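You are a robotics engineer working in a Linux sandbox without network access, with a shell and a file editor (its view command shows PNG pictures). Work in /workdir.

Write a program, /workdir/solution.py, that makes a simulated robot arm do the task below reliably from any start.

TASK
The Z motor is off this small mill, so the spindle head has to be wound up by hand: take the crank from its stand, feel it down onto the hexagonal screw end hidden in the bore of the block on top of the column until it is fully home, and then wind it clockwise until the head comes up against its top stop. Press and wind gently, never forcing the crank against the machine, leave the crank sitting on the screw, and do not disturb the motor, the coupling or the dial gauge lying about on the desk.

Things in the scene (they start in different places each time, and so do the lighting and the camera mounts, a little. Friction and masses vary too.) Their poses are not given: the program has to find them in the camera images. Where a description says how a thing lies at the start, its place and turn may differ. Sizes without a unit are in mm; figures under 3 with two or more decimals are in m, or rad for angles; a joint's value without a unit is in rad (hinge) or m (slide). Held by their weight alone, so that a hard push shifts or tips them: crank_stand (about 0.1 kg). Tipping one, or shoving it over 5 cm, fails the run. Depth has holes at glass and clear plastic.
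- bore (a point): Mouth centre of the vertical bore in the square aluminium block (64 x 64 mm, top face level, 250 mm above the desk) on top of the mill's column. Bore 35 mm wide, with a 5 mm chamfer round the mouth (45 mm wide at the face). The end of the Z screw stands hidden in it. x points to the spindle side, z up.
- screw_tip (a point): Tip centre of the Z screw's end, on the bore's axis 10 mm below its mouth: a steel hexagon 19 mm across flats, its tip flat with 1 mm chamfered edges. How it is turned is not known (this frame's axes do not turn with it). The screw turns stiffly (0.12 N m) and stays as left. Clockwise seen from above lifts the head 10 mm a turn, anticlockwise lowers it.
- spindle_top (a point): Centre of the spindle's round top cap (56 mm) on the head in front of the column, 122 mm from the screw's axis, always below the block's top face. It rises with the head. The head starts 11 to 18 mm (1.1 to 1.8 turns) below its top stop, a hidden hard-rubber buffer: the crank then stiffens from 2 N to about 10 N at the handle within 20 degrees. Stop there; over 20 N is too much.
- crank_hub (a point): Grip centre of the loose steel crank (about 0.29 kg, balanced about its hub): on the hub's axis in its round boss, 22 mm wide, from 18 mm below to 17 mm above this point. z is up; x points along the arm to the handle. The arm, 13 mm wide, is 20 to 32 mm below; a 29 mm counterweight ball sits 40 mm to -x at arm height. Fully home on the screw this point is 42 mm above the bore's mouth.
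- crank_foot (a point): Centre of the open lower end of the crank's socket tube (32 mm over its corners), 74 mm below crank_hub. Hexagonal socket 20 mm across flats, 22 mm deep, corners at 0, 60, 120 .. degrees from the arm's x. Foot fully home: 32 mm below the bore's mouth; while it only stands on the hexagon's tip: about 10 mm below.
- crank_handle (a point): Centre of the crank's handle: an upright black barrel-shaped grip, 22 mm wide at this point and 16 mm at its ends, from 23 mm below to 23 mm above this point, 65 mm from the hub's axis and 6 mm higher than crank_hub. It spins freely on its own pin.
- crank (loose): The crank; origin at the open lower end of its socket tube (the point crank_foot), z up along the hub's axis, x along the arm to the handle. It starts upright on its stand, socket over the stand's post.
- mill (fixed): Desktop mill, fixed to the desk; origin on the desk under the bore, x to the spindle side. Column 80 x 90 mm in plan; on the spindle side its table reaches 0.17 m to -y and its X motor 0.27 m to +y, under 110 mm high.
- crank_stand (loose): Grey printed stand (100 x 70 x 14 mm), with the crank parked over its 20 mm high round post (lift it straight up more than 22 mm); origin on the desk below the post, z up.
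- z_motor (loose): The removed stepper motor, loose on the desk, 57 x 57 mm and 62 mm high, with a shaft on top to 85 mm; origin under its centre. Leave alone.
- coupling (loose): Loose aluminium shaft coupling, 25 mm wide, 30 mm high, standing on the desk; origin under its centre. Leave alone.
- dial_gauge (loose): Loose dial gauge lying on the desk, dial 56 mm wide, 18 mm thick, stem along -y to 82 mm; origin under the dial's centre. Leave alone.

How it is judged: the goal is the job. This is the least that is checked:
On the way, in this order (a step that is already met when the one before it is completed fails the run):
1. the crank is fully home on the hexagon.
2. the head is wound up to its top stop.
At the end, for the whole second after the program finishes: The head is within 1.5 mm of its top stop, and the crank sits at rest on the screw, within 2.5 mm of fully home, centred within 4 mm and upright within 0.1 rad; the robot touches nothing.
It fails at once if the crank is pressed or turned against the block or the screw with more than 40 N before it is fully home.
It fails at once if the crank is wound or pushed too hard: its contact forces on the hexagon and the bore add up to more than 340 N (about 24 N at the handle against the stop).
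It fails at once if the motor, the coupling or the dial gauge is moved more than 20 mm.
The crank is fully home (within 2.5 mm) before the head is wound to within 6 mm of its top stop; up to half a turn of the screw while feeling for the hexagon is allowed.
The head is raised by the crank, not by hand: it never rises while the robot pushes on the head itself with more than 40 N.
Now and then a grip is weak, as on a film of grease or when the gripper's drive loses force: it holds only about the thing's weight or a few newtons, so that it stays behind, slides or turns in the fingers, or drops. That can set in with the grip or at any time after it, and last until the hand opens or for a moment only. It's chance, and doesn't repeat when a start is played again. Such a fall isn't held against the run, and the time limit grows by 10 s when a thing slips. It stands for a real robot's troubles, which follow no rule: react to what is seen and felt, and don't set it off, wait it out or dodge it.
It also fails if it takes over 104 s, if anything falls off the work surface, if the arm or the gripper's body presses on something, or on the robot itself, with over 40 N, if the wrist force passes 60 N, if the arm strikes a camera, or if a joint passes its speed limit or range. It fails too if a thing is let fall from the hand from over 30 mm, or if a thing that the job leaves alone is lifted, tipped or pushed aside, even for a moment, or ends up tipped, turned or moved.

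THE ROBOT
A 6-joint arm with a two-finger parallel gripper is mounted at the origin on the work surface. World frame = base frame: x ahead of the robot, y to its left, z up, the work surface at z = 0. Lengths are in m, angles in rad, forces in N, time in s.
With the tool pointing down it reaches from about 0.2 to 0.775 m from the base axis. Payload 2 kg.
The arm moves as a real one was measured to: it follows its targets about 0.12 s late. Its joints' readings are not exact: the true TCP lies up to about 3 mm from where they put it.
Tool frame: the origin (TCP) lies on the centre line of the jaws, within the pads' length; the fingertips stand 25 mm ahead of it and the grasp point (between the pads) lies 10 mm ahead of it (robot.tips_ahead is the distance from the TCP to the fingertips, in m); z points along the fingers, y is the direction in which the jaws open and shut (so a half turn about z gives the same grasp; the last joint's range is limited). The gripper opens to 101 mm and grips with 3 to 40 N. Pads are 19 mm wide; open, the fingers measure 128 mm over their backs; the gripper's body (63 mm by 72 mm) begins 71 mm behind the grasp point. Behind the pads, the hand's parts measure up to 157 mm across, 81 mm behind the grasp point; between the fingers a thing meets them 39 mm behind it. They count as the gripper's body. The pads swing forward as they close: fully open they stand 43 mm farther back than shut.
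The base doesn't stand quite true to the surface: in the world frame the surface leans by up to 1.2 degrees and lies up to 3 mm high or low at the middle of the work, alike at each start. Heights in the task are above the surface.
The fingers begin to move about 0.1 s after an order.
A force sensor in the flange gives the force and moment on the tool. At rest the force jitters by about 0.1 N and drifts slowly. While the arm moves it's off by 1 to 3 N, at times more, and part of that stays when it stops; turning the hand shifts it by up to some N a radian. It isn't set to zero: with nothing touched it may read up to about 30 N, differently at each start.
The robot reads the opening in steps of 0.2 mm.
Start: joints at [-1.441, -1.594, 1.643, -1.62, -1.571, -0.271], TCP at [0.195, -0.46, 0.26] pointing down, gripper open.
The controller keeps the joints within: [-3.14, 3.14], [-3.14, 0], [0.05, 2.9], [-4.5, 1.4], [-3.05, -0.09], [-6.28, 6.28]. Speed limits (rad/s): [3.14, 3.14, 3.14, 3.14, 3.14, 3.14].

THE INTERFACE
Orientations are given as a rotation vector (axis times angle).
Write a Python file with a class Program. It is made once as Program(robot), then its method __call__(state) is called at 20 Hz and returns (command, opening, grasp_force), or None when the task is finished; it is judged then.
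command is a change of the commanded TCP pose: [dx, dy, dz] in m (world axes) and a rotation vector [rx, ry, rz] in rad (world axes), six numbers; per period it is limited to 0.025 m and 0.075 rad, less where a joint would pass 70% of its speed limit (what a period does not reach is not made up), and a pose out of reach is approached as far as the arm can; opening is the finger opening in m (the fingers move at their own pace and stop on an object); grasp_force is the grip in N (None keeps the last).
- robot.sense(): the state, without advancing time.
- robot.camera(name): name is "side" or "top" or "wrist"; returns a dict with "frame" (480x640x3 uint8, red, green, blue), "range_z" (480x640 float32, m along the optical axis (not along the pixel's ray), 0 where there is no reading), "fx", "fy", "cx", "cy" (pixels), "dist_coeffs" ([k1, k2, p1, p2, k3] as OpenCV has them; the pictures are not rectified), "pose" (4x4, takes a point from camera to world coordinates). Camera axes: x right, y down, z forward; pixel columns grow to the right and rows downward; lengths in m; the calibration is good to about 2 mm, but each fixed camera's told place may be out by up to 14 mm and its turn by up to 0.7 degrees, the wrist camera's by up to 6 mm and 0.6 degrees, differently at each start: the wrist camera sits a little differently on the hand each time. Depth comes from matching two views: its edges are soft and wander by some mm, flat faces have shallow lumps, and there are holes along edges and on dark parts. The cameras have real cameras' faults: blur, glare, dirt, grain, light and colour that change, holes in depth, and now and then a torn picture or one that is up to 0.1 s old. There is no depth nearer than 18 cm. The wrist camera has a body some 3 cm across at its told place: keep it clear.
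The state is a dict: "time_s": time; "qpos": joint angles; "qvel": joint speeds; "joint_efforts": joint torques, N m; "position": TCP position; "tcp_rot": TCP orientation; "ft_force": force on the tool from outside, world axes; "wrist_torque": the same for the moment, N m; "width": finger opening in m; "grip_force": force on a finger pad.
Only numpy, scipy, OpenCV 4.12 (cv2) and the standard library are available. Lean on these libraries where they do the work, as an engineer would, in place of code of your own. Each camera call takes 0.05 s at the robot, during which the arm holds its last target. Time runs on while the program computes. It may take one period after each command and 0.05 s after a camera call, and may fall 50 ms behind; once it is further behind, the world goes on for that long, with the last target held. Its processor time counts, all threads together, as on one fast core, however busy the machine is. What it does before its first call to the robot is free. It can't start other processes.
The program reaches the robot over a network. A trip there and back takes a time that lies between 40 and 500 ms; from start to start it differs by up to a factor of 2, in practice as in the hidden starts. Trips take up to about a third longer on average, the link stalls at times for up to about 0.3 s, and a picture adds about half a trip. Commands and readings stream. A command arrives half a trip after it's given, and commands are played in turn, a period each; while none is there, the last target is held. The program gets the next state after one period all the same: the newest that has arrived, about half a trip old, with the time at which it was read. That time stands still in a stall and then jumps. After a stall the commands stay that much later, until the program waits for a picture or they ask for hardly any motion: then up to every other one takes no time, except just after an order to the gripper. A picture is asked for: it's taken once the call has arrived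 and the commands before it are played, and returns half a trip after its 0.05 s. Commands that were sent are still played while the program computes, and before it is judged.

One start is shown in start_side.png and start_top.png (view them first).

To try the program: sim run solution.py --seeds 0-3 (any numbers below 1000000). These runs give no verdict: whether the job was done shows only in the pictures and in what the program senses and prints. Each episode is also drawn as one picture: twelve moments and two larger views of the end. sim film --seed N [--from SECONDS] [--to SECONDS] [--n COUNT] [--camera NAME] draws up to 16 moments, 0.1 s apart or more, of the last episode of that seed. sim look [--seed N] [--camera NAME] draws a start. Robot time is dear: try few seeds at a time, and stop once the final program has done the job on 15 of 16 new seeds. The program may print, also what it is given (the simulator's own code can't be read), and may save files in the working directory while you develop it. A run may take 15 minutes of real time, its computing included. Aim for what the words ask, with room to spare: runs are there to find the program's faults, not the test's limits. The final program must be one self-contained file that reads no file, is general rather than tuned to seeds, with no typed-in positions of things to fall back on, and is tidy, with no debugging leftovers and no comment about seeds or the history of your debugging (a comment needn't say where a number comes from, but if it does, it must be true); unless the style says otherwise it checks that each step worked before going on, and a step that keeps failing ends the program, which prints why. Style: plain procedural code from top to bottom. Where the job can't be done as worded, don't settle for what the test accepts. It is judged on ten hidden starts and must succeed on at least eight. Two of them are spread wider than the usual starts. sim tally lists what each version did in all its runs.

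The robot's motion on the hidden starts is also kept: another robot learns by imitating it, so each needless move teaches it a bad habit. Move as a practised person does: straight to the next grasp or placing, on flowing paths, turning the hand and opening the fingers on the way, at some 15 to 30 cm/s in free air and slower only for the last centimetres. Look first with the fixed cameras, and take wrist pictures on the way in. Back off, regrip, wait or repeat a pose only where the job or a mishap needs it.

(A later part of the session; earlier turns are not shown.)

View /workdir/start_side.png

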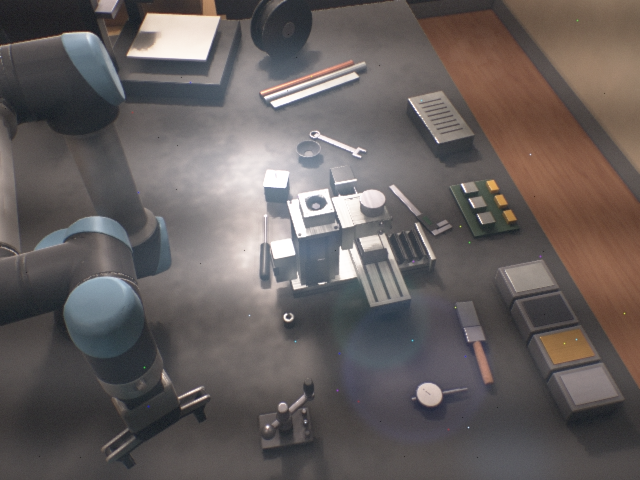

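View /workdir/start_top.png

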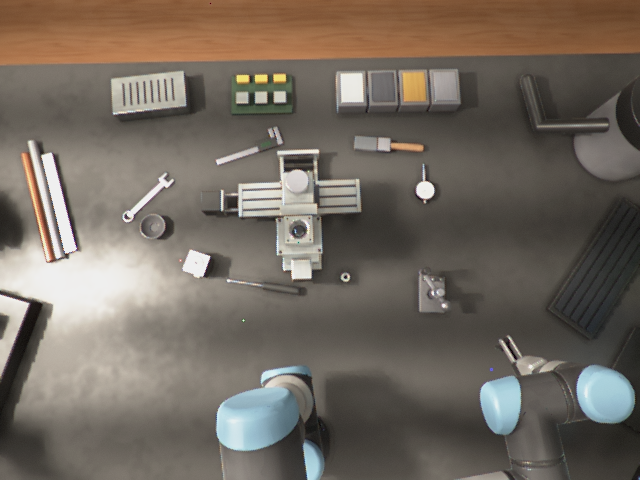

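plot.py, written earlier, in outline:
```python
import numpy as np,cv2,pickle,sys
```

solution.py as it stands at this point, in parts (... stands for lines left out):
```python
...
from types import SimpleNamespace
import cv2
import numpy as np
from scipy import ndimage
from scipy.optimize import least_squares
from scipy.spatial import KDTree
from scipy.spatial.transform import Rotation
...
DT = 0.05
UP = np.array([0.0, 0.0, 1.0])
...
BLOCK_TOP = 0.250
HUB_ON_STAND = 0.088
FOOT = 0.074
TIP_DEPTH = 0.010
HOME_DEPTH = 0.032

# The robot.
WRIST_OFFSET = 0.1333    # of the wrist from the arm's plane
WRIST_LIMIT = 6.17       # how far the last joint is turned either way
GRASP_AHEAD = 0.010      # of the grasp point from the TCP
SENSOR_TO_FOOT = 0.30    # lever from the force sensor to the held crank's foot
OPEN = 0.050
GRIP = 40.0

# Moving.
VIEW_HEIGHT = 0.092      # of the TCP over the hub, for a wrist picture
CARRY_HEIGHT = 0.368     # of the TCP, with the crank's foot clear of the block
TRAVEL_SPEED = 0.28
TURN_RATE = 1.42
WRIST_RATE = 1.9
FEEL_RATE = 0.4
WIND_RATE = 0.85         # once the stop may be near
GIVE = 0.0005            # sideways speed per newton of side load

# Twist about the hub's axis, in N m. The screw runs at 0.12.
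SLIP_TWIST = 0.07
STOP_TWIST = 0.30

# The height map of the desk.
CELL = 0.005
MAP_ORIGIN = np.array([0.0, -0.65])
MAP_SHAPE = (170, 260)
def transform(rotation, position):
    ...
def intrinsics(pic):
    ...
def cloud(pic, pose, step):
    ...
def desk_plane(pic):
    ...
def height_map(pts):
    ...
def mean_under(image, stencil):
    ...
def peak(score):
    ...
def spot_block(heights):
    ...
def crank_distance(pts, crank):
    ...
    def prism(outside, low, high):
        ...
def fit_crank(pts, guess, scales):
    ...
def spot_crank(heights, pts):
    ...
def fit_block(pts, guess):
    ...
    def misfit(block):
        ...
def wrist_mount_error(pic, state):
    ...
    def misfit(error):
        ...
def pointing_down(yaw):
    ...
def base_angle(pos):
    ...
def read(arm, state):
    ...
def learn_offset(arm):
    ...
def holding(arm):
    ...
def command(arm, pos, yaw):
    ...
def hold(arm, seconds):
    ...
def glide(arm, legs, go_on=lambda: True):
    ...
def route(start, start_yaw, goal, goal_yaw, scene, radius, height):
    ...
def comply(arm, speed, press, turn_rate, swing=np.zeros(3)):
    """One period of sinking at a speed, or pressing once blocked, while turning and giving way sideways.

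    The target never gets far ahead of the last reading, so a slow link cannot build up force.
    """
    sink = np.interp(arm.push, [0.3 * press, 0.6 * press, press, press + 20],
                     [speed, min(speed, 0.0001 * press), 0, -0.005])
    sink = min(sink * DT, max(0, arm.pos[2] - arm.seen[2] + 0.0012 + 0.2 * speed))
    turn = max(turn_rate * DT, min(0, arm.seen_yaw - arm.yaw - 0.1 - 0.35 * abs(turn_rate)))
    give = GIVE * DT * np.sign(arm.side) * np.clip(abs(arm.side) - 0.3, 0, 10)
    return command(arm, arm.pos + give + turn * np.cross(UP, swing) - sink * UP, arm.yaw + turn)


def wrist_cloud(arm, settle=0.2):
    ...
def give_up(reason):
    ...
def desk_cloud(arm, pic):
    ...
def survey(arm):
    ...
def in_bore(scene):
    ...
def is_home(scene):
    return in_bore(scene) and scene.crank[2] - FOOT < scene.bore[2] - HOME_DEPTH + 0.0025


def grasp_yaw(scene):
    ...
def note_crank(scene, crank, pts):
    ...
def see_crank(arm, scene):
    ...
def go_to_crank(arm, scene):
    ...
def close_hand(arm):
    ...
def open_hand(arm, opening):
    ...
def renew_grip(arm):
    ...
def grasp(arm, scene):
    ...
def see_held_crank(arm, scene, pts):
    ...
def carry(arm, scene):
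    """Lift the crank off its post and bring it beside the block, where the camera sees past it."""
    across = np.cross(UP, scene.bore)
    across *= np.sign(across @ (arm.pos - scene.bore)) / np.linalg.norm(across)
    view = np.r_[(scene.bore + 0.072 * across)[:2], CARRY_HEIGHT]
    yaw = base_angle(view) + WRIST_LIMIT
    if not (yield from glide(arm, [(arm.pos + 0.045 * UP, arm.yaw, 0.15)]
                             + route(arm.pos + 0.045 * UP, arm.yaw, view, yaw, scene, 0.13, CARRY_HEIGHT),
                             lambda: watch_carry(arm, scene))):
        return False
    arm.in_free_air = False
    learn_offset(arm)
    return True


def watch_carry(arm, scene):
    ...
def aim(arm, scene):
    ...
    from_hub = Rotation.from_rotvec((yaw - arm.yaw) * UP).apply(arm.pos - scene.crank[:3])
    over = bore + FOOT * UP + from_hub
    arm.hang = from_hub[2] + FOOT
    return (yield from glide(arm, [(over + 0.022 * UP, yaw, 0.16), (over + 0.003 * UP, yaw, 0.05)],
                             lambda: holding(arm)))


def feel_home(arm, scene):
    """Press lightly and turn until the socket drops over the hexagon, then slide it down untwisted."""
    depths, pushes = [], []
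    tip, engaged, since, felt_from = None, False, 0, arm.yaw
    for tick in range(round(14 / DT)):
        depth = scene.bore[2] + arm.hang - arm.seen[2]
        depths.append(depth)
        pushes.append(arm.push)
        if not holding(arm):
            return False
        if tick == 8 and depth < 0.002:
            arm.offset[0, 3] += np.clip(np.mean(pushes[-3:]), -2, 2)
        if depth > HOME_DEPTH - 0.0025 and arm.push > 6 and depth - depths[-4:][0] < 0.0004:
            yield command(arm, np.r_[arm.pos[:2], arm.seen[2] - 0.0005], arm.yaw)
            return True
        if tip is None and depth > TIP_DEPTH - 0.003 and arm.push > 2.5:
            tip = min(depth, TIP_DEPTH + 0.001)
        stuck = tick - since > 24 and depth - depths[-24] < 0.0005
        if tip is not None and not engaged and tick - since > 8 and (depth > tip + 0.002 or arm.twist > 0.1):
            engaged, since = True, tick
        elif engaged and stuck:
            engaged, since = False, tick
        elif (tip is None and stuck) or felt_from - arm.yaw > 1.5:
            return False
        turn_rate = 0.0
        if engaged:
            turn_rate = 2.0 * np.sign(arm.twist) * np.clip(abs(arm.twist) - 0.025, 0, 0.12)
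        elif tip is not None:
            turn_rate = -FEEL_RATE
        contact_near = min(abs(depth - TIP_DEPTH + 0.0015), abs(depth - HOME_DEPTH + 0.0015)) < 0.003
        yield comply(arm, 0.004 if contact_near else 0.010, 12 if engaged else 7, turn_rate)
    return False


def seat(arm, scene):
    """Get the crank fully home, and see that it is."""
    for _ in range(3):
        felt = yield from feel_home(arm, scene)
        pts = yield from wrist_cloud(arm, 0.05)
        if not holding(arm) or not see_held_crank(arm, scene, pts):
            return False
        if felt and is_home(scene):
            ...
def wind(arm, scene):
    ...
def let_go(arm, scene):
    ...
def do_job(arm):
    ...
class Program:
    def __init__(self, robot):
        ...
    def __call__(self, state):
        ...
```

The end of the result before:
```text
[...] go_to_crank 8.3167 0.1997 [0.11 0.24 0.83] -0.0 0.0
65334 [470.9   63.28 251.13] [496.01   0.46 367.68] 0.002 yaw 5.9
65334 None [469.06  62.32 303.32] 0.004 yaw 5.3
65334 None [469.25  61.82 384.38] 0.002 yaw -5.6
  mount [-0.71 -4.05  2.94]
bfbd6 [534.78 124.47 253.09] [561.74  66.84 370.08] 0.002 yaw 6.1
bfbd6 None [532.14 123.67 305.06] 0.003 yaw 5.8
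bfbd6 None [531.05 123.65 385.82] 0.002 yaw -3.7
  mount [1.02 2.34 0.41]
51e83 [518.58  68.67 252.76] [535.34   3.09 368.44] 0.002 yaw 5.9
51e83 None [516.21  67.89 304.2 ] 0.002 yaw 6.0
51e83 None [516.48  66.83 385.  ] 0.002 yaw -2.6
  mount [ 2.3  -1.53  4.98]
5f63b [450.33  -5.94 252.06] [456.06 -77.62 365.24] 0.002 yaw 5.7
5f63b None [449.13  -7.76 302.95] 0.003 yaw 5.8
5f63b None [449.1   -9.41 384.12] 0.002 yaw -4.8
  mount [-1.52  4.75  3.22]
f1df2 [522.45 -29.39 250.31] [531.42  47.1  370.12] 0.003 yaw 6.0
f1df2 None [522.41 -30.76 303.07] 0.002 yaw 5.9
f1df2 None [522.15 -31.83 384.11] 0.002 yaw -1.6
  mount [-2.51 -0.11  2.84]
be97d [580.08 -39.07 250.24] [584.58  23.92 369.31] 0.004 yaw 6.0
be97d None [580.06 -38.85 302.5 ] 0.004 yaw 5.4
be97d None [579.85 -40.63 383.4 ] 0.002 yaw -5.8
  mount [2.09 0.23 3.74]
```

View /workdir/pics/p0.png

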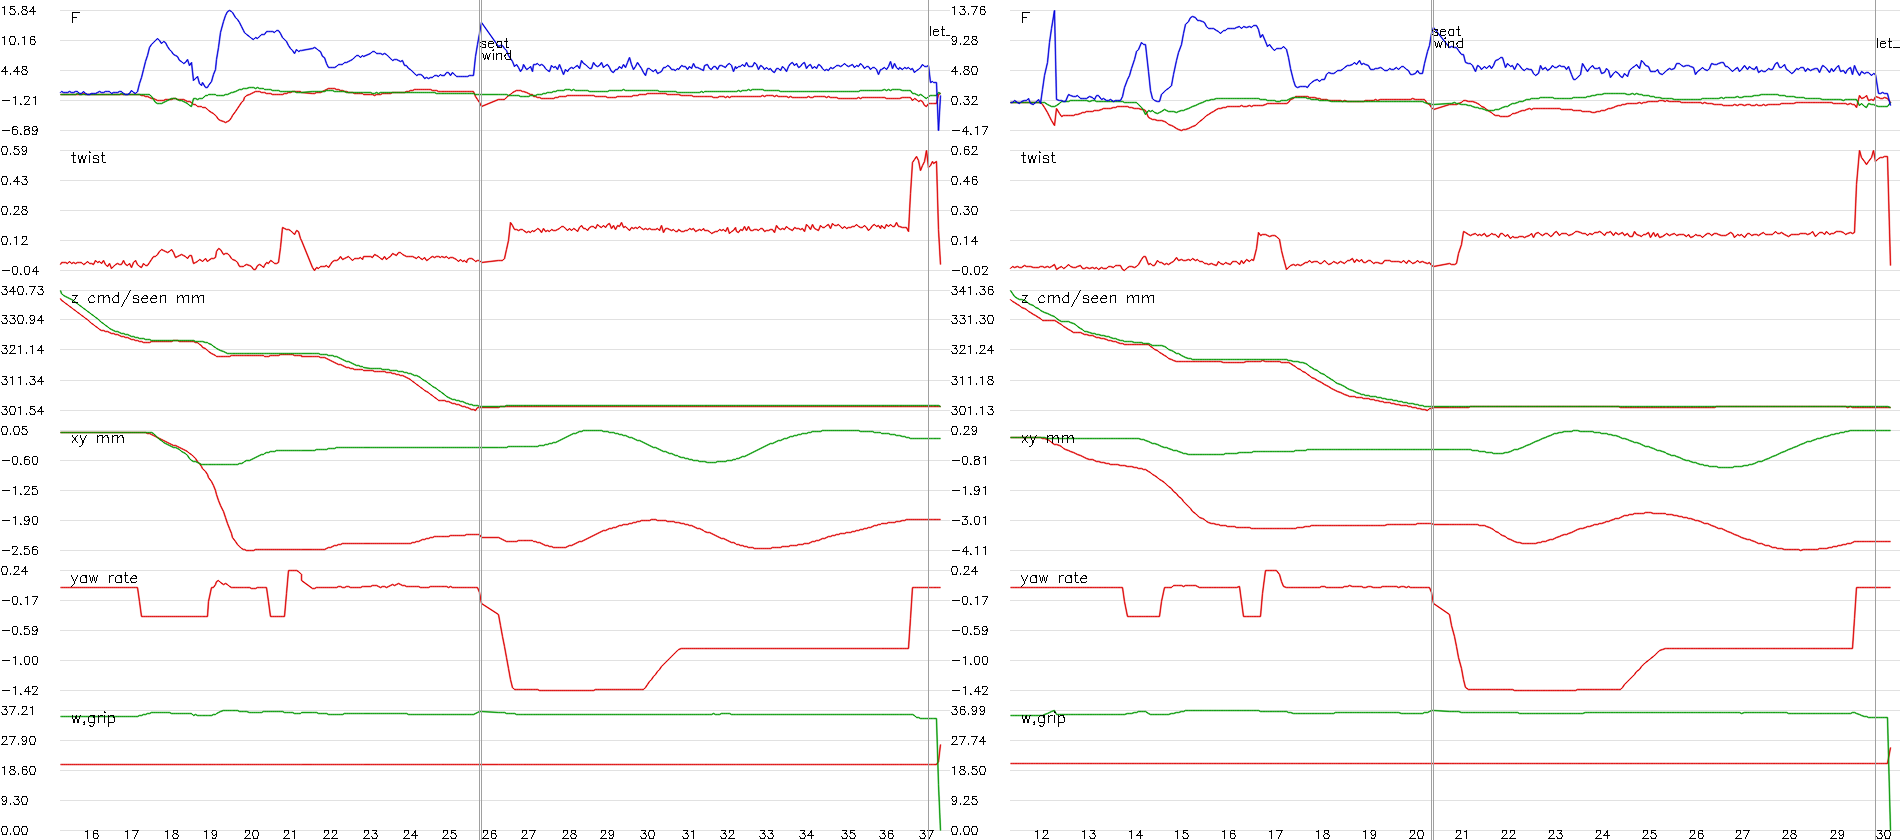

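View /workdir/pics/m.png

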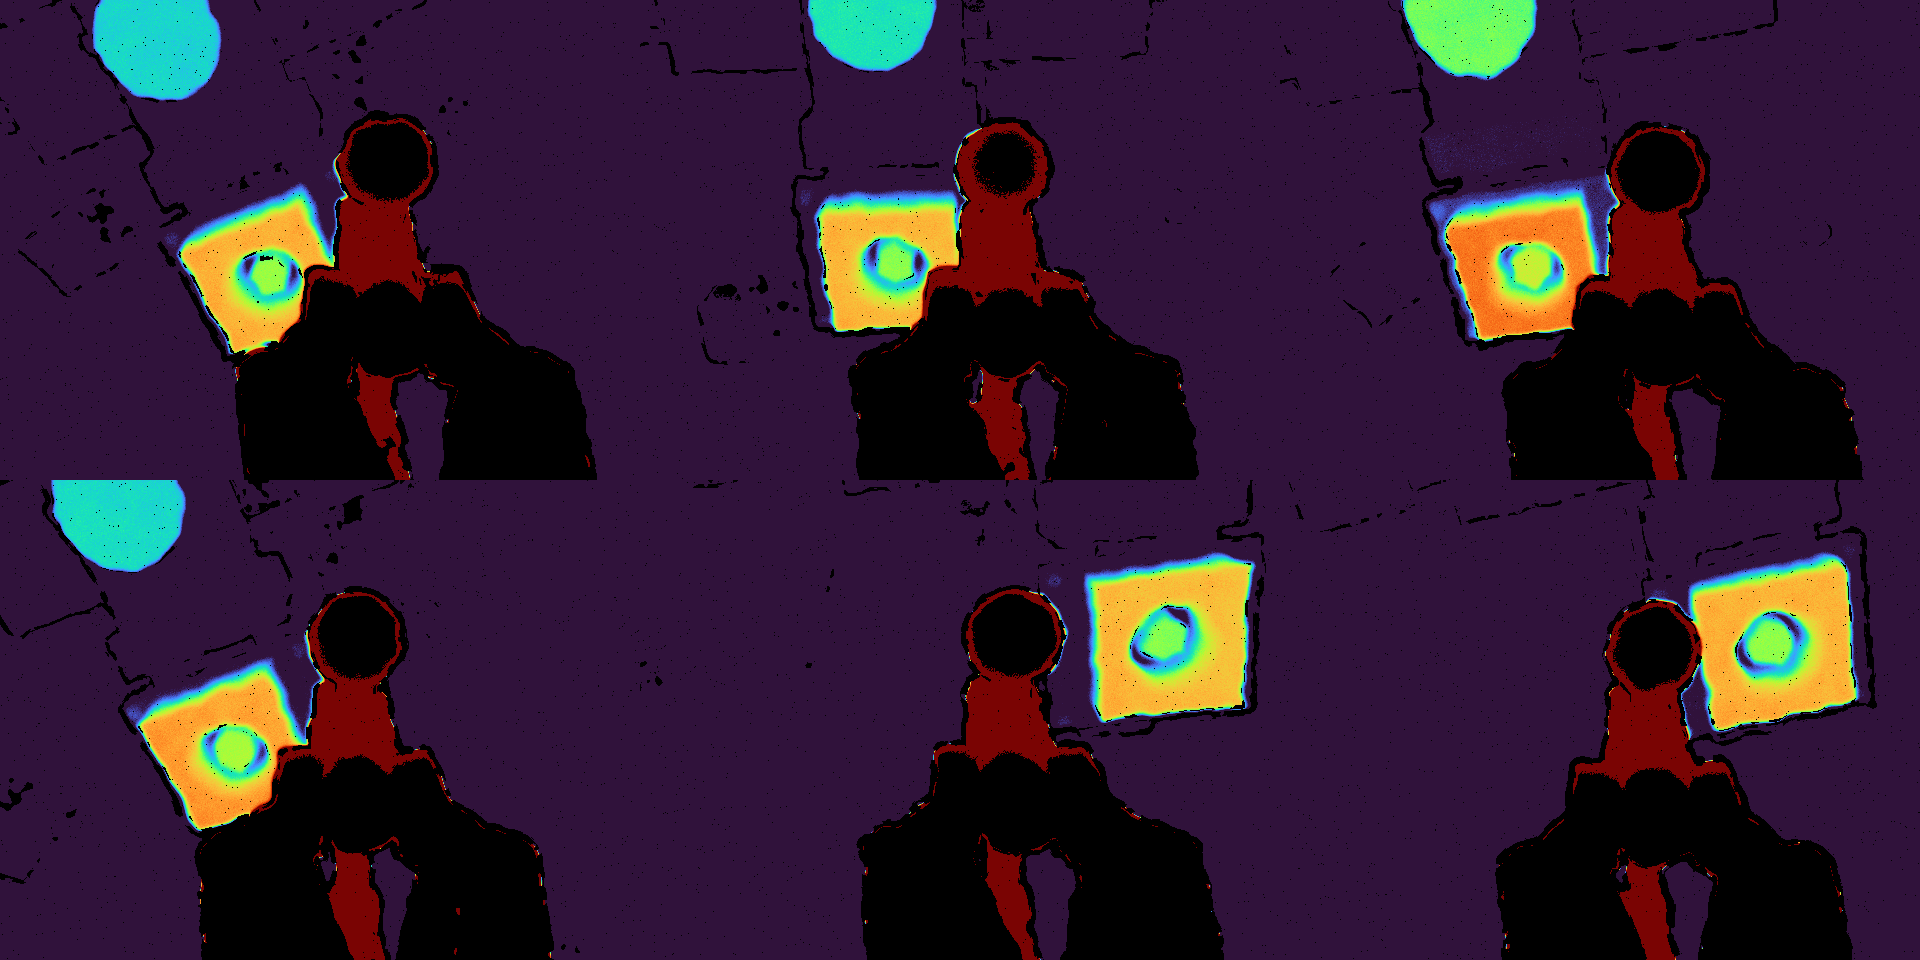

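```bash
cd /workdir; python3 - <<'E'
p=open('solution.py').read()
def rep(a,b):
    global p
    assert p.count(a)==1,a
    p=p.replace(a,b)
rep("""    across = np.cross(UP, scene.bore)
    across *= np.sign(across @ (arm.pos - scene.bore)) / np.linalg.norm(across)
    view = np.r_[(scene.bore + 0.072 * across)[:2], CARRY_HEIGHT]
""","""    side = np.sign(np.cross(scene.bore, arm.pos)[2])
    beside = pointing_down(base_angle(scene.bore) + 0.12 * side + WRIST_LIMIT).apply([-0.016, -0.072 * side, 0])
    view = np.r_[(scene.bore + beside)[:2], CARRY_HEIGHT]
""")
rep("GIVE = 0.0005 ","GIVE = 0.0006 ")
open('solution.py','w').write(p)
E
cat > dev.sh <<'E'
cat solution.py devtail.py $2 > dev.py; sim run dev.py --seeds $1 > o.txt
grep -vE "^ +(fit|spot|wrist_m)|printed:" o.txt | sed 's/(forces smoothed.*limit)//' | awk '/^ +[0-9]+\.[0-9]+ /{printf "%s:%s ",$1,$2;next}{print}'
E
sh dev.sh 20-29 | grep -v drawn
```

```text
seed 20: ran (48.86 s, 0.65 s of it while the program computed)
  peaks : {'wrist_N': 16.19, 'joint_speed': 0.45}
0.00:go_to_crank 5.36:see_crank 5.56:grasp 6.78:grasp/close_hand 7.33:carry     The crank has slipped out of the hand.
8.18:go_to_crank 8.78:see_crank 8.97:grasp 10.20:grasp/close_hand 10.75:carry 12.80:aim 14.53:seat/feel_home 25.38:seat       HUB over mouth 41.6 off 0.7 cap -20.8
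25.43:wind 37.47:let_go/open_hand 37.77:let_go 38.62:see_crank       HUB over mouth 42.0 off 1.7 cap None
38.82:grasp 44.34:grasp/close_hand 44.95:wind 45.75:let_go/open_hand 46.04:let_go 46.90:see_crank       HUB over mouth 42.0 off 2.0 cap None
    The head is at its top stop after 1.89 turns.
47.10:     SUM d7a63 seat push 18.6 side 3.3 | wind twist med 0.17 max 0.54 side 5.9 push 10.7 q6 0.08
seed 21: ran (33.37 s, 1.09 s of it while the program computed)
  peaks : {'wrist_N': 9.28, 'joint_speed': 0.45}
0.00:go_to_crank 4.04:see_crank 4.24:grasp 5.45:grasp/close_hand 6.00:carry 9.40:aim 11.01:seat/feel_home 18.96:seat       HUB over mouth 41.4 off 0.9 cap -19.8
19.01:wind 30.12:let_go/open_hand 30.42:let_go 31.27:see_crank       HUB over mouth 41.8 off 1.3 cap -2.7
    The head is at its top stop after 1.75 turns.
31.47:     SUM 3f1e9 seat push 11.9 side 3.4 | wind twist med 0.17 max 0.57 side 2.7 push 11.5 q6 5.59
seed 22: ran (31.45 s, 0.47 s of it while the program computed)
  peaks : {'wrist_N': 9.39, 'joint_speed': 0.45}
0.00:go_to_crank 4.59:see_crank 4.69:grasp 6.22:grasp/close_hand 6.83:carry 9.43:aim 11.22:seat/feel_home 16.77:seat       HUB over mouth 41.4 off 0.6 cap -19.6
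16.82:wind 28.37:let_go/open_hand 28.73:let_go 29.57:see_crank       HUB over mouth 41.6 off 2.1 cap -2.4
    The head is at its top stop after 1.80 turns.
29.77:     SUM aefae seat push 8.0 side 2.3 | wind twist med 0.18 max 0.58 side 4.4 push 9.8 q6 5.43
seed 23: ran (28.63 s, 0.99 s of it while the program computed)
  peaks : {'wrist_N': 8.66, 'joint_speed': 0.53}
0.00:go_to_crank 5.22:see_crank 5.42:grasp 6.62:grasp/close_hand 7.42:carry 10.46:aim 12.11:seat/feel_home 17.16:seat       HUB over mouth 41.5 off 0.5 cap None
17.21:wind 25.64:let_go/open_hand 25.94:let_go 26.79:see_crank       HUB over mouth 41.7 off 2.0 cap -2.6
    The head is at its top stop after 1.39 turns.
26.99:     SUM d38cb seat push 6.9 side 1.0 | wind twist med 0.16 max 0.55 side 4.0 push 10.5 q6 2.52
seed 24: ran (37.22 s, 0.95 s of it while the program computed)
  peaks : {'wrist_N': 7.22, 'joint_speed': 0.51}
0.00:go_to_crank 4.31:see_crank 4.51:grasp 5.87:grasp/close_hand 6.47:carry 10.32:aim 12.21:seat/feel_home 23.76:seat       HUB over mouth 43.4 off 1.5 cap -18.0
23.81:wind 34.04:let_go/open_hand 34.39:let_go 35.19:see_crank       HUB over mouth 42.2 off 1.4 cap -3.8
    The head is at its top stop after 1.61 turns.
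35.39:     SUM e0914 seat push 10.6 side 2.3 | wind twist med 0.17 max 0.58 side 2.7 push 7.6 q6 4.18
seed 25: ran (27.15 s, 0.62 s of it while the program computed)
  peaks : {'wrist_N': 8.3, 'joint_speed': 0.52}
0.00:go_to_crank 4.41:see_crank 4.61:grasp 5.84:grasp/close_hand 6.44:carry 9.34:aim 11.03:seat/feel_home 16.18:seat       HUB over mouth 41.4 off 0.6 cap -14.3
16.23:wind 24.06:let_go/open_hand 24.36:let_go 25.21:see_crank       HUB over mouth 41.7 off 1.7 cap -2.7
    The head is at its top stop after 1.30 turns.
25.41:     SUM 4f6a3 seat push 7.8 side 2.8 | wind twist med 0.17 max 0.52 side 3.1 push 9.2 q6 2.26
seed 26: ran (32.87 s, 0.82 s of it while the program computed)
  peaks : {'wrist_N': 7.5, 'joint_speed': 0.45}
0.00:go_to_crank 4.89:see_crank 5.10:grasp 6.34:grasp/close_hand 6.89:carry 9.34:aim 11.03:seat/feel_home 22.18:seat       HUB over mouth 41.6 off 1.4 cap -14.8
22.23:wind 29.75:let_go/open_hand 30.09:let_go 30.95:see_crank       HUB over mouth 42.0 off 1.0 cap -2.6
    The head is at its top stop after 1.26 turns.
31.14:     SUM 08e73 seat push 9.9 side 3.3 | wind twist med 0.17 max 0.53 side 4.2 push 10.0 q6 2.40
seed 27: ran (30.45 s, 0.57 s of it while the program computed)
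  peaks : {'wrist_N': 11.79, 'joint_speed': 0.6}
0.00:go_to_crank 5.05:see_crank 5.25:grasp 6.51:grasp/close_hand 7.10:carry 9.51:aim 11.22:seat/feel_home 16.37:seat       HUB over mouth 41.5 off 0.0 cap None
16.42:wind 27.38:let_go/open_hand 27.73:let_go 28.57:see_crank       HUB over mouth 41.5 off 1.0 cap -2.0
    The head is at its top stop after 1.69 turns.
28.77:     SUM 20dc8 seat push 7.4 side 1.6 | wind twist med 0.17 max 0.62 side 2.9 push 11.7 q6 4.38
seed 28: ran (29.01 s, 0.68 s of it while the program computed)
  peaks : {'wrist_N': 7.35, 'joint_speed': 0.5}
0.00:go_to_crank 4.11:see_crank 4.31:grasp 5.49:grasp/close_hand 6.04:carry 9.44:aim 11.18:seat/feel_home 16.88:seat       HUB over mouth 41.6 off 0.6 cap None
16.93:wind 26.06:let_go/open_hand 26.36:let_go 27.21:see_crank       HUB over mouth 41.8 off 2.2 cap -3.6
    The head is at its top stop after 1.49 turns.
27.41:     SUM 9c57a seat push 7.4 side 2.6 | wind twist med 0.18 max 0.56 side 4.3 push 9.3 q6 3.54
seed 29: ran (39.33 s, 0.78 s of it while the program computed)
  peaks : {'wrist_N': 15.82, 'joint_speed': 0.56}
0.00:go_to_crank 5.29:see_crank 5.49:grasp 6.72:grasp/close_hand 7.32:carry 9.68:aim 11.47:seat/feel_home 25.48:seat       HUB over mouth 41.6 off 2.0 cap -16.0
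    The crank turns in the fingers: gripping again.
25.52:seat/renew_grip/open_hand 26.17:seat/renew_grip 26.27:seat/renew_grip/close_hand 26.72:seat/feel_home 26.77:seat       HUB over mouth 41.2 off 2.4 cap -16.2
26.82:wind 36.28:let_go/open_hand 36.62:let_go 37.43:see_crank       HUB over mouth 41.5 off 3.2 cap -2.8
    The head is at its top stop after 1.52 turns.
37.63:     SUM 9069e seat push 18.6 side 3.2 | wind twist med 0.17 max 0.60 side 2.4 push 8.5 q6 4.30
10 run
```

```bash
cd /workdir; python3 - <<'E'
from plot import *
ims=[]
for i in 'd7a63 e0914 08e73 9069e'.split():
    log=pickle.load(open(f'data/r_{i}.pkl','rb'))[0];t=[l[1] for l in log if 'feel' in l[0]];ims.append(plot(log,t[0],t[-1]+1.5))
cv2.imwrite('pics/p.png',np.vstack([np.hstack(ims[:2]),np.hstack(ims[2:])]))
E
```

View /workdir/pics/p.png

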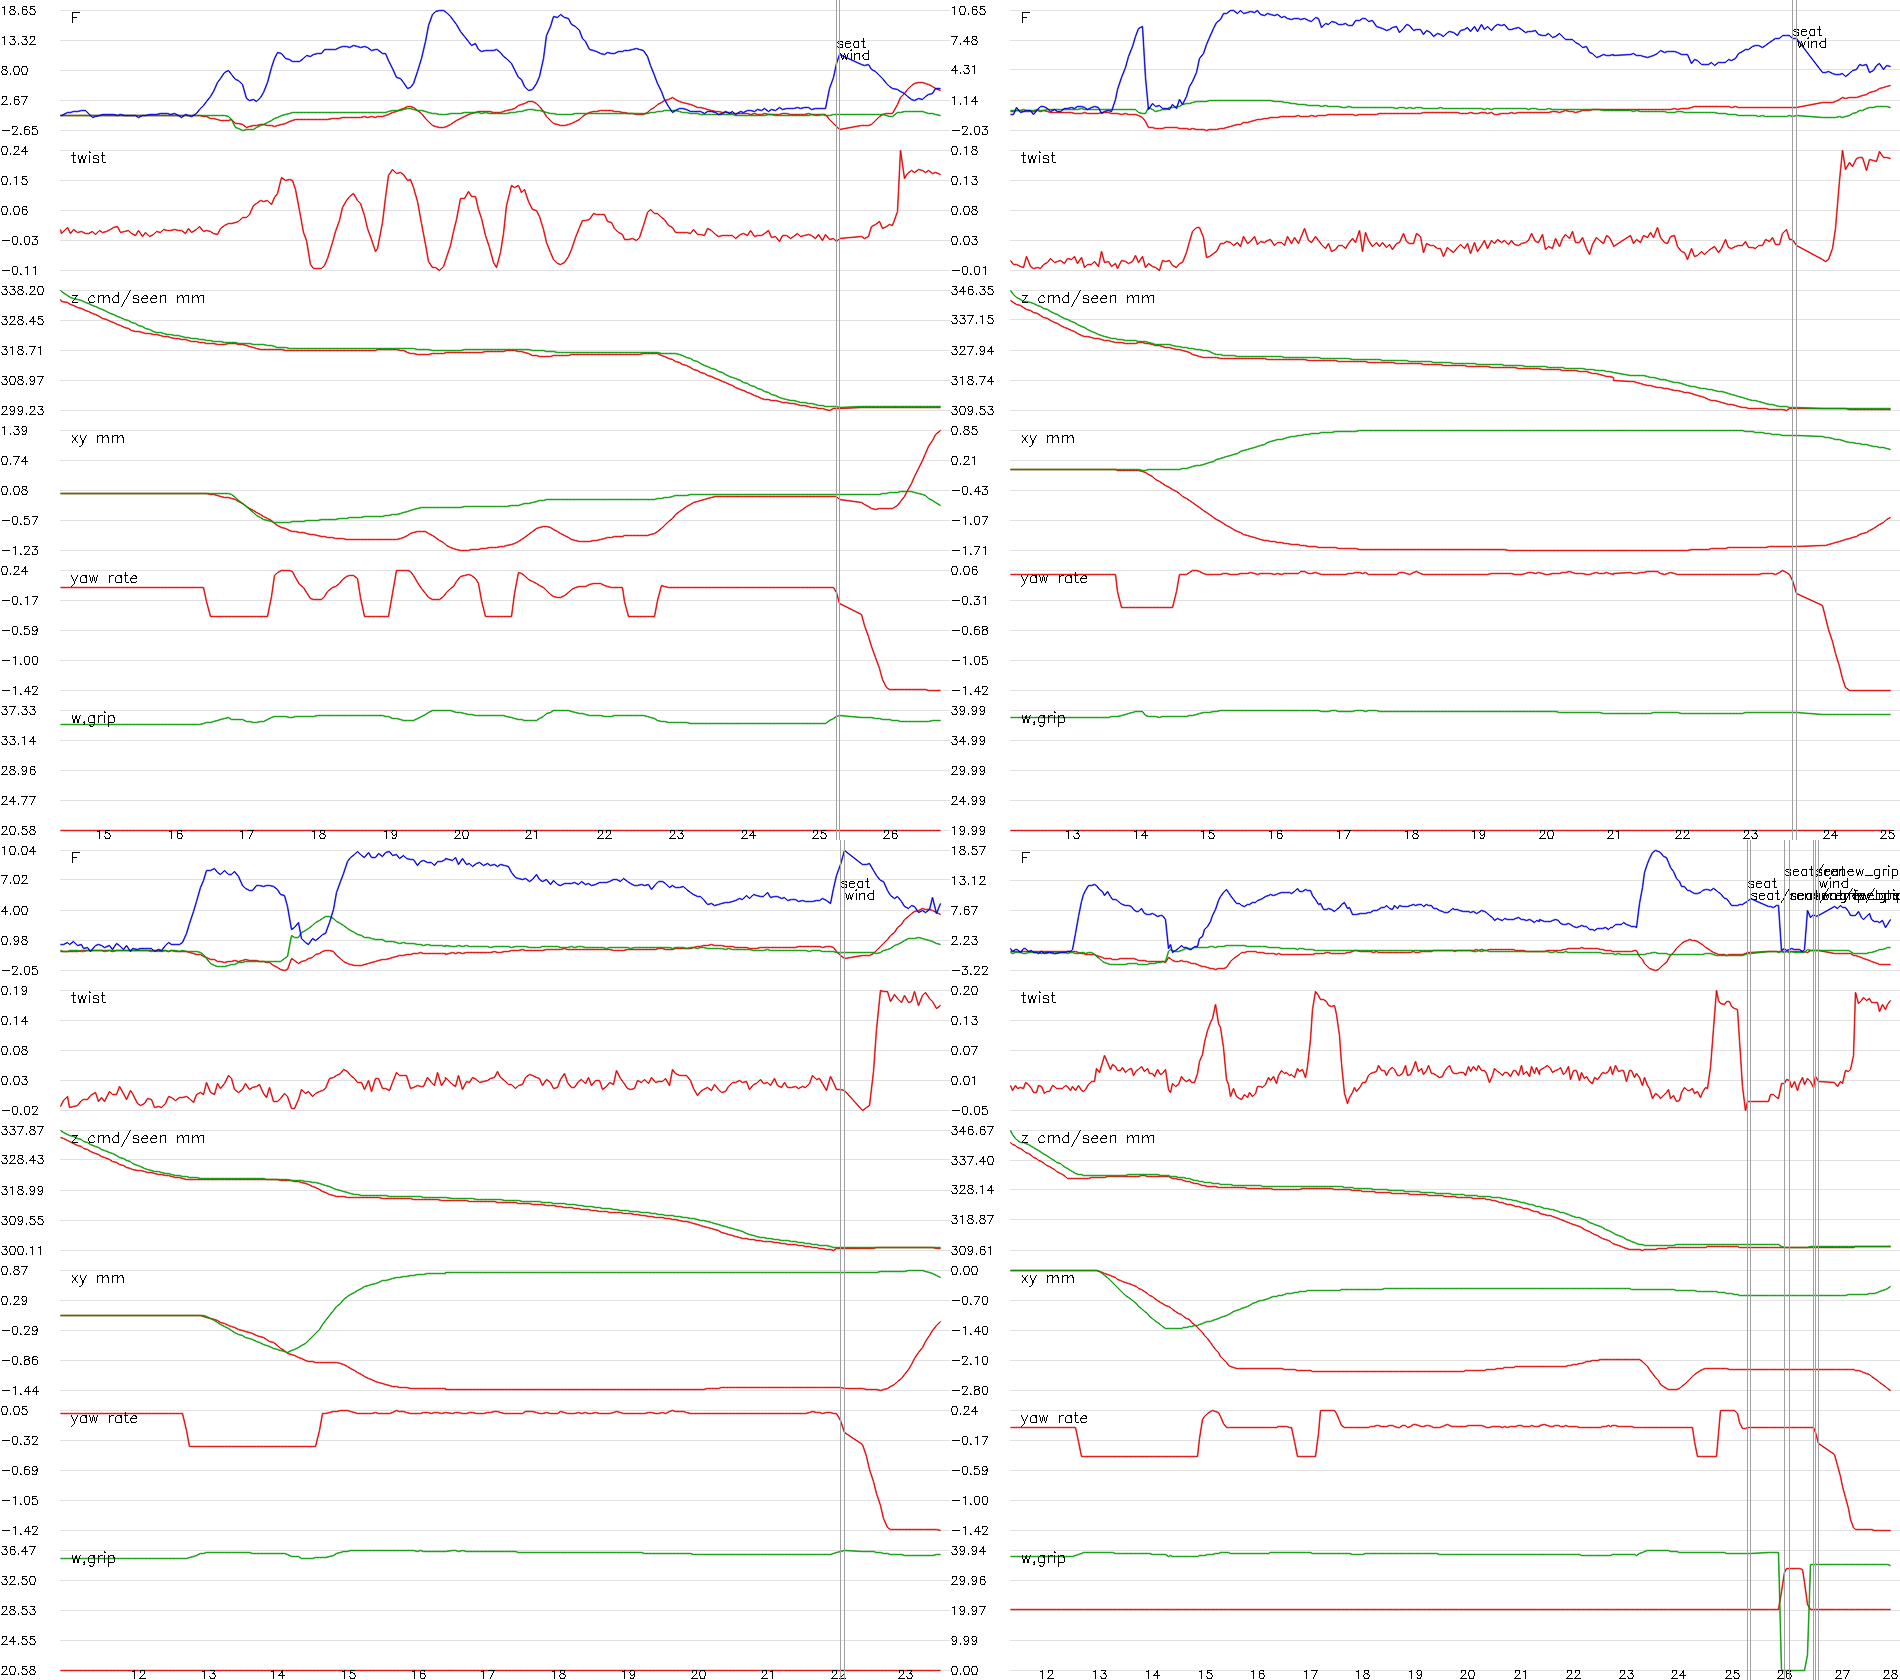

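```bash
cd /workdir; cat > tilt.py <<'E'
import pickle,numpy as np,sys
import solution as S
from scipy.optimize import least_squares
from scipy.spatial.transform import Rotation as R
np.set_printoptions(suppress=True,linewidth=220,precision=1)
def fit6(loc,z0):
    q=loc[(np.hypot(loc[:,0],loc[:,1])<.09)&(loc[:,2]>z0-.08)&(loc[:,2]<z0+.035)];q=q[::len(q)//1500+1]
    v=np.r_[0,0,z0,0,0,0]
    for sc in(.004,.0015):
        f=least_squares(lambda v:S.crank_distance(R.from_rotvec(v[3:]).inv().apply(q-v[:3]),np.array([0,0,0,np.pi])),v,loss='cauchy',f_scale=sc,x_scale=[1,1,1,20,20,20]);v=f.x
    return np.r_[v[:3]*1e3,np.degrees(v[3:])]
for i in sys.argv[1:]:
    log,pics=pickle.load(open(f'data/r_{i}.pkl','rb'))
    me=S.wrist_mount_error(pics[2][1],pics[2][2]);t=[l[1] for l in log if 'feel' in l[0]]
    out=[];pl=[]
    for n,c,st in pics[3:]:
        pose=c['pose'].copy();Rt=R.from_rotvec(st['tcp_rot']);pose[:3,3]+=Rt.apply(me)
        loc=Rt.inv().apply(S.cloud(c,pose,2)-st['position'])*[1,-1,-1]
        if st['width']<.025:
            if st['position'][2]>.35:
                b=loc[(abs(loc[:,2]+st['position'][2]-.251)<.004)&(abs(abs(loc[:,1])-.072)<.03)&(abs(loc[:,0]-.016)<.03)]
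                f=least_squares(lambda w:b[:,:2]@w[:2]+w[2]-b[:,2],[0,0,-.1],loss='cauchy',f_scale=.0005);pl=np.degrees([f.x[1],-f.x[0]])
            else: continue
            loc=loc[~((abs(loc[:,0])<.015)&(abs(loc[:,1])>.01)&(loc[:,2]>-.028))];out.append(fit6(loc,-.012))
        else: out.append(fit6(loc[loc[:,2]>-.125],-.092))
    print(i,'%.1f'%(t[-1]-t[0]),*out[-3:],pl)
E
python3 tilt.py d7a63 e0914 08e73 9069e 65334 bfbd6 3f1e9 990f6 aefae d38cb 4f6a3 20dc8 9c57a f1df2 80f85 be97d
```

```text
d7a63 10.8 [  1.2   0.3 -10.1  -0.8   0.7  -0.1] [  0.1   0.2 -91.8   0.9   0.8   0.7] [ -0.5   0.9 -92.   -0.8   0.5  12.6] [0.2 0.4]
e0914 11.5 [-13.2 -12.  -88.7   0.8  -0.2   0. ] [  0.    0.2 -16.9  -0.1  -2.   -0.3] [  0.4   0.2 -92.3   0.6  -0.8  13.1] [1.5 0.4]
08e73 11.1 [-21.4   6.9 -89.5   1.4  -0.2  -1.3] [  0.8   0.3 -10.2  -0.1  -0.1  -0.6] [  0.    0.1 -91.7  -0.3  -0.3  19.6] [-0.4  0.5]
9069e 15.2 [  1.5   3.5 -85.5  -0.5  -0.3  -1.3] [ -0.2   1.2 -11.   -1.5   0.1  -0.7] [  0.7   0.8 -91.6  -0.5  -0.2  13.8] [ 0.1 -0.3]
65334 10.5 [ -0.5  -1.  -91.9  -0.8  -0.4 -13. ] [ -0.2   0.2 -10.7  -0.8  -0.1  -0.2] [  0.2   0.2 -91.3   0.8  -0.4  13.9] [-29.7  42.7]
bfbd6 8.9 [ 17.7   9.8 -88.5  -0.4  -0.5  -1.9] [ -0.5  -0.3 -10.9  -0.1  -0.6   0.5] [  0.1  -0.  -91.1  -0.1  -1.   14.2] [-1.2 19.4]
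3f1e9 7.9 [ -4.3  10.9 -88.8  -0.6  -0.1  -7.2] [ -0.3   0.2 -10.5   0.    0.3  -0.5] [ -0.3  -0.1 -91.1   0.9   0.2  13.4] [-0.1 -0.7]
990f6 9.3 [  7.9  -9.3 -90.5  -0.   -0.4  -4.4] [  0.5   0.9 -10.5  -1.2   0.2  -0.2] [ -0.5   0.2 -91.1   0.1   0.2  19.2] [-1.9  5.3]
aefae 5.5 [ -2.7  -4.8 -84.9  -0.3  -0.8   9.6] [ -0.4   0.3 -10.9  -0.8  -0.7  -0. ] [  0.2   0.2 -91.1   0.9  -0.1  16.4] [-0.4 -0. ]
d38cb 5.0 [  6.   -7.9 -82.2  -0.7   0.   -5. ] [  0.3   0.4 -10.5  -0.3   0.4  -0.5] [ -0.5   0.  -91.1  -0.8   0.1  14.6] [-0.1 -0.2]
4f6a3 5.1 [ -8.3  -0.5 -88.4   0.1  -0.7  -0.1] [ -0.5   0.1 -10.8  -0.1  -0.6  -0.1] [ -0.3  -0.5 -91.1   0.8  -0.5  13.8] [0.2 0.1]
20dc8 5.1 [ 11.7  -6.4 -85.7  -0.7  -0.4  -2.9] [ -0.1   0.9 -10.5  -1.2  -0.6   0.2] [  0.2  -0.2 -91.6   0.5  -0.6  20.3] [ 0.3 -0.2]
9c57a 5.6 [-11.5   7.3 -89.    0.2  -0.7   4.4] [ -1.3   0.2 -10.8  -0.7  -1.1   0.7] [ -0.5  -0.  -91.   -0.8  -0.9  11.5] [ 0.5 -0.3]
f1df2 5.9 [ -0.7  14.3 -91.7   0.7  -0.3  -2.2] [  0.1   0.8 -10.6  -0.7  -0.   -0.3] [ -0.6   0.6 -91.4  -1.4  -0.4  15.1] [0.3 0.2]
80f85 5.6 [ 15.2  10.3 -85.4   0.   -0.5  -1.4] [ -0.2   0.5 -10.9  -1.   -0.2  -0.1] [ -0.1   0.2 -91.   -0.2  -0.6  13.8] [0.9 0.3]
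be97d 6.2 [-11.2  -3.1 -90.9  -0.2  -0.2  -1.2] [  0.5   0.3 -10.7  -0.5   0.4  -0.1] [ -0.2   0.2 -91.2  -0.8   0.2  18.5] [-0.2  0.4]
```

```bash
cd /workdir; python3 - <<'E'
import pickle,glob,numpy as np,os
for f in sorted(glob.glob('data/r_*.pkl'),key=os.path.getmtime):
    log,_=pickle.load(open(f,'rb'))
    ev=[(l[0],round(l[1],2),round(l[4][2],3),round(l[7]*1e3,1),round(l[8])) for l in log if l[0] in('carry','aim','seat/feel_home','wind') and (l[8]<32 or abs(l[7]-.0205)>.0004)]
    W=[l[6] for l in log if l[0]=='wind'][14:-12]
    print(f[7:12],'twist min %.2f max %.2f'%(np.convolve(W,np.ones(4)/4,'valid').min(),max(W)),len(ev),ev[:16:3])
E
```

```text
0abcf twist min 0.15 max 0.20 0 []
990f6 twist min 0.15 max 0.20 0 []
80f85 twist min 0.15 max 0.20 0 []
f1df2 twist min 0.15 max 0.19 0 []
5f63b twist min 0.15 max 0.20 0 []
65334 twist min 0.16 max 0.21 16 [('carry', 7.22, np.float64(0.1), 20.8, 26), ('carry', 7.38, np.float64(0.099), 21.0, 23), ('carry', 7.53, np.float64(0.101), 21.0, 21), ('carry', 7.68, np.float64(0.112), 20.6, 20), ('carry', 7.83, np.float64(0.131), 15.5, 0), ('carry', 7.97, np.float64(0.153), 0.0, 0)]
a7b0b twist min 0.15 max 0.20 0 []
be97d twist min 0.17 max 0.24 0 []
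51e83 twist min 0.15 max 0.21 15 [('carry', 7.37, np.float64(0.101), 21.2, 19), ('carry', 7.52, np.float64(0.101), 21.2, 16), ('carry', 7.66, np.float64(0.105), 21.2, 14), ('carry', 7.81, np.float64(0.118), 20.8, 14), ('carry', 7.97, np.float64(0.143), 3.5, 0)]
bfbd6 twist min 0.16 max 0.19 0 []
d38cb twist min 0.14 max 0.19 0 []
aefae twist min 0.16 max 0.21 0 []
3f1e9 twist min 0.16 max 0.20 0 []
d7a63 twist min 0.02 max 0.20 14 [('carry', 7.47, np.float64(0.097), 21.0, 24), ('carry', 7.62, np.float64(0.097), 21.0, 21), ('carry', 7.77, np.float64(0.104), 21.0, 18), ('carry', 7.92, np.float64(0.122), 20.0, 18), ('carry', 8.07, np.float64(0.151), 0.2, 0)]
4f6a3 twist min 0.16 max 0.20 0 []
e0914 twist min 0.15 max 0.19 494 [('carry', 8.61, np.float64(0.295), 20.4, 31), ('carry', 8.77, np.float64(0.313), 20.0, 39), ('carry', 8.92, np.float64(0.329), 20.0, 39), ('carry', 9.07, np.float64(0.346), 20.0, 39), ('carry', 9.22, np.float64(0.359), 20.0, 39), ('carry', 9.37, np.float64(0.366), 20.0, 39)]
08e73 twist min 0.15 max 0.21 0 []
20dc8 twist min 0.16 max 0.20 0 []
9c57a twist min 0.16 max 0.21 0 []
9069e twist min 0.15 max 0.19 298 [('aim', 10.57, np.float64(0.368), 20.4, 31), ('aim', 10.72, np.float64(0.367), 20.0, 38), ('aim', 10.87, np.float64(0.365), 20.0, 38), ('aim', 11.03, np.float64(0.363), 20.0, 38), ('aim', 11.17, np.float64(0.359), 20.0, 38), ('aim', 11.32, np.float64(0.353), 20.0, 38)]
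```

```bash
cd /workdir; python3 - <<'E'
p=open('solution.py').read()
def rep(a,b):
    global p
    assert p.count(a)==1,a
    p=p.replace(a,b)
a=p.index("def feel_home");b=p.index("def seat")
p=p[:a]+'''def feel_home(arm, scene):
    """Press lightly and turn until the socket drops over the hexagon, then slide it down untwisted."""
    times, depths, loads = [], [], []
    tip, engaged, first_yaw = None, False, arm.yaw
    start = since = arm.state["time_s"]
    while holding(arm) and arm.state["time_s"] < start + 18 and first_yaw - arm.yaw < 1.6:
        now, depth = arm.state["time_s"], scene.bore[2] + arm.hang - arm.seen[2]
        times.append(now)
        depths.append(depth)
        loads.append([arm.twist, arm.push])
        if len(loads) == 10 and depth < 0.003:
            arm.offset[0, 2:] += np.clip(np.mean(loads[-5:], 0), [-0.03, -2], [0.03, 2])
        if tip is None and depth > TIP_DEPTH - 0.005 and arm.push > 2.5:
            tip, since = min(depth, TIP_DEPTH + 0.001), now
        home = HOME_DEPTH if tip is None else tip + HOME_DEPTH - TIP_DEPTH
        if depth > min(home, HOME_DEPTH) - 0.002 and arm.push > 7 and depth - np.interp(now - 0.15, times, depths) < 0.0003:
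            yield command(arm, np.r_[arm.pos[:2], arm.seen[2] - 0.0006], arm.yaw)
            return True
        stuck = now > since + 0.9 and depth - np.interp(now - 0.9, times, depths) < 0.0005
        turn_rate = 0.0
        if tip is None:
            if stuck and now > start + 3:
                break
        elif engaged:
            turn_rate = np.clip(6 * np.mean(loads[-2:], 0)[0], -0.18, 0.18) * (arm.push > 2)
            if stuck:
                engaged, since = False, now
        else:
            turn_rate = -FEEL_RATE
            if depth > tip + 0.0025 and now > since + 0.3 or arm.twist > 0.1 and now > since + 0.4:
                engaged, since = True, now
        contact_near = depth > home - 0.0045 or TIP_DEPTH - 0.0045 < depth and not engaged
        yield comply(arm, 0.0045 if contact_near else 0.011, 14 if engaged else 7, turn_rate)
    return False


'''+p[b:]
rep("min(speed, 0.0001 * press)","min(speed, 0.00016 * press)")
rep("- HOME_DEPTH + 0.0025\n","- HOME_DEPTH + 0.0015\n")
rep("SLIP_TWIST = 0.07","SLIP_TWIST = 0.10")
rep("WRIST_LIMIT = 6.17 ","WRIST_LIMIT = 6.20 ")
open('solution.py','w').write(p)
E
cat > droptest.py <<'E'

_P2=Program
class Program(_P2):
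    def __call__(s,st):
        c=super().__call__(st)
        if not hasattr(s,'td'):
            s.td=None;s.frac=(s.pics[0][1]['pose'][0,3]*1e5)%1;s.done=0
        if c is not None and s.last in('carry','aim') and s.done<6:
            if s.td is None: s.td=st['time_s']+.7+s.frac*3
            if st['time_s']>s.td:
                if not s.done: print('DROP at',s.arm.pos)
                s.done+=1;c=(c[0],.027,c[2])
        return c
E
cat > lookonly.py <<'E'

_g=go_to_crank;_n=[0]
def go_to_crank(arm,scene):
    _n[0]+=1
    if _n[0]==1:
        yield from _g(arm,scene);return
    arm.opening=.101
    p=np.r_[arm.pos[:2],.37]
    yield from glide(arm,[(p,arm.yaw,.25),(p+arm.rot.apply([.08,0,0]),arm.yaw,.25)])
    yield from wrist_cloud(arm,.5)
    give_up('x')
E
sh dev.sh 30-37 "droptest.py lookonly.py"
```

```text
seed 30: ran (13.42 s, 0.41 s of it while the program computed)
  peaks : {'wrist_N': 22.99, 'joint_speed': 0.43}
0.00:go_to_crank/go_to_crank 4.24:see_crank 4.44:grasp 5.70:grasp/close_hand 6.29:carry 8.99:aim     DROP at [ 0.46674716 -0.10306439  0.36052953]
    The crank has slipped out of the hand.
10.45:go_to_crank     Stopped: x.
11.81:     SUM aad02
seed 31: ran (12.2 s, 0.47 s of it while the program computed)
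  peaks : {'wrist_N': 4.39, 'joint_speed': 0.52}
0.00:go_to_crank/go_to_crank 4.53:see_crank 4.73:grasp 5.96:grasp/close_hand 6.52:carry     DROP at [0.57570538 0.16175851 0.36205618]
    The crank has slipped out of the hand.
9.37:go_to_crank     Stopped: x.
10.61:     SUM ed081
seed 32: ran (12.67 s, 0.55 s of it while the program computed)
  peaks : {'wrist_N': 5.03, 'joint_speed': 0.4}
0.00:go_to_crank/go_to_crank 4.37:see_crank 4.57:grasp 5.80:grasp/close_hand 6.40:carry     DROP at [ 0.54760332 -0.03200466  0.368     ]
9.40:aim     The crank has slipped out of the hand.
9.60:go_to_crank     Stopped: x.
11.07:     SUM d1757
seed 33: ran (12.47 s, 0.48 s of it while the program computed)
  peaks : {'wrist_N': 4.09, 'joint_speed': 0.56}
0.00:go_to_crank/go_to_crank 5.18:see_crank 5.38:grasp 6.63:grasp/close_hand 7.28:carry     DROP at [0.56042953 0.22300467 0.36761296]
    The crank has slipped out of the hand.
9.58:go_to_crank     Stopped: x.
10.83:     SUM 4dadf
seed 34: ran (12.69 s, 0.6 s of it while the program computed)
  peaks : {'wrist_N': 3.51, 'joint_speed': 0.39}
0.00:go_to_crank/go_to_crank 5.24:see_crank 5.44:grasp 6.63:grasp/close_hand 7.18:carry 9.23:aim     DROP at [ 0.44744695 -0.02024316  0.368     ]
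    The crank has slipped out of the hand.
9.89:go_to_crank     Stopped: x.
11.15:     SUM 8cda6
seed 35: ran (11.28 s, 0.6 s of it while the program computed)
  peaks : {'wrist_N': 6.04, 'joint_speed': 0.43}
0.00:go_to_crank/go_to_crank 4.03:see_crank 4.23:grasp 5.45:grasp/close_hand 5.99:carry     DROP at [ 0.37687343 -0.22857441  0.36511803]
    The crank has slipped out of the hand.
8.39:go_to_crank     Stopped: x.
9.65:     SUM 0f7b5
seed 36: ran (13.12 s, 0.82 s of it while the program computed)
  peaks : {'wrist_N': 4.9, 'joint_speed': 0.6}
0.00:go_to_crank/go_to_crank 4.77:see_crank 4.97:grasp 6.10:grasp/close_hand 6.80:carry 9.45:aim     DROP at [ 0.47235818 -0.02462017  0.36782726]
    The crank has slipped out of the hand.
10.34:go_to_crank     Stopped: x.
11.59:     SUM d7ba7
seed 37: ran (10.62 s, 0.47 s of it while the program computed)
  peaks : {'wrist_N': 3.97, 'joint_speed': 0.44}
0.00:go_to_crank/go_to_crank 4.05:see_crank 4.25:grasp 5.47:grasp/close_hand 6.02:carry     DROP at [ 0.47742129 -0.27994327  0.26309871]
    The crank has slipped out of the hand.
7.61:go_to_crank     Stopped: x.
9.06:     SUM 69b57
seed 30 drawn, picture: /workdir/pics/film_46_30.png
seed 31 drawn, picture: /workdir/pics/film_46_31.png
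seed 32 drawn, picture: /workdir/pics/film_46_32.png
seed 33 drawn, picture: /workdir/pics/film_46_33.png
seed 34 drawn, picture: /workdir/pics/film_46_34.png
seed 35 drawn, picture: /workdir/pics/film_46_35.png
seed 36 drawn, picture: /workdir/pics/film_46_36.png
seed 37 drawn, picture: /workdir/pics/film_46_37.png
8 run
```

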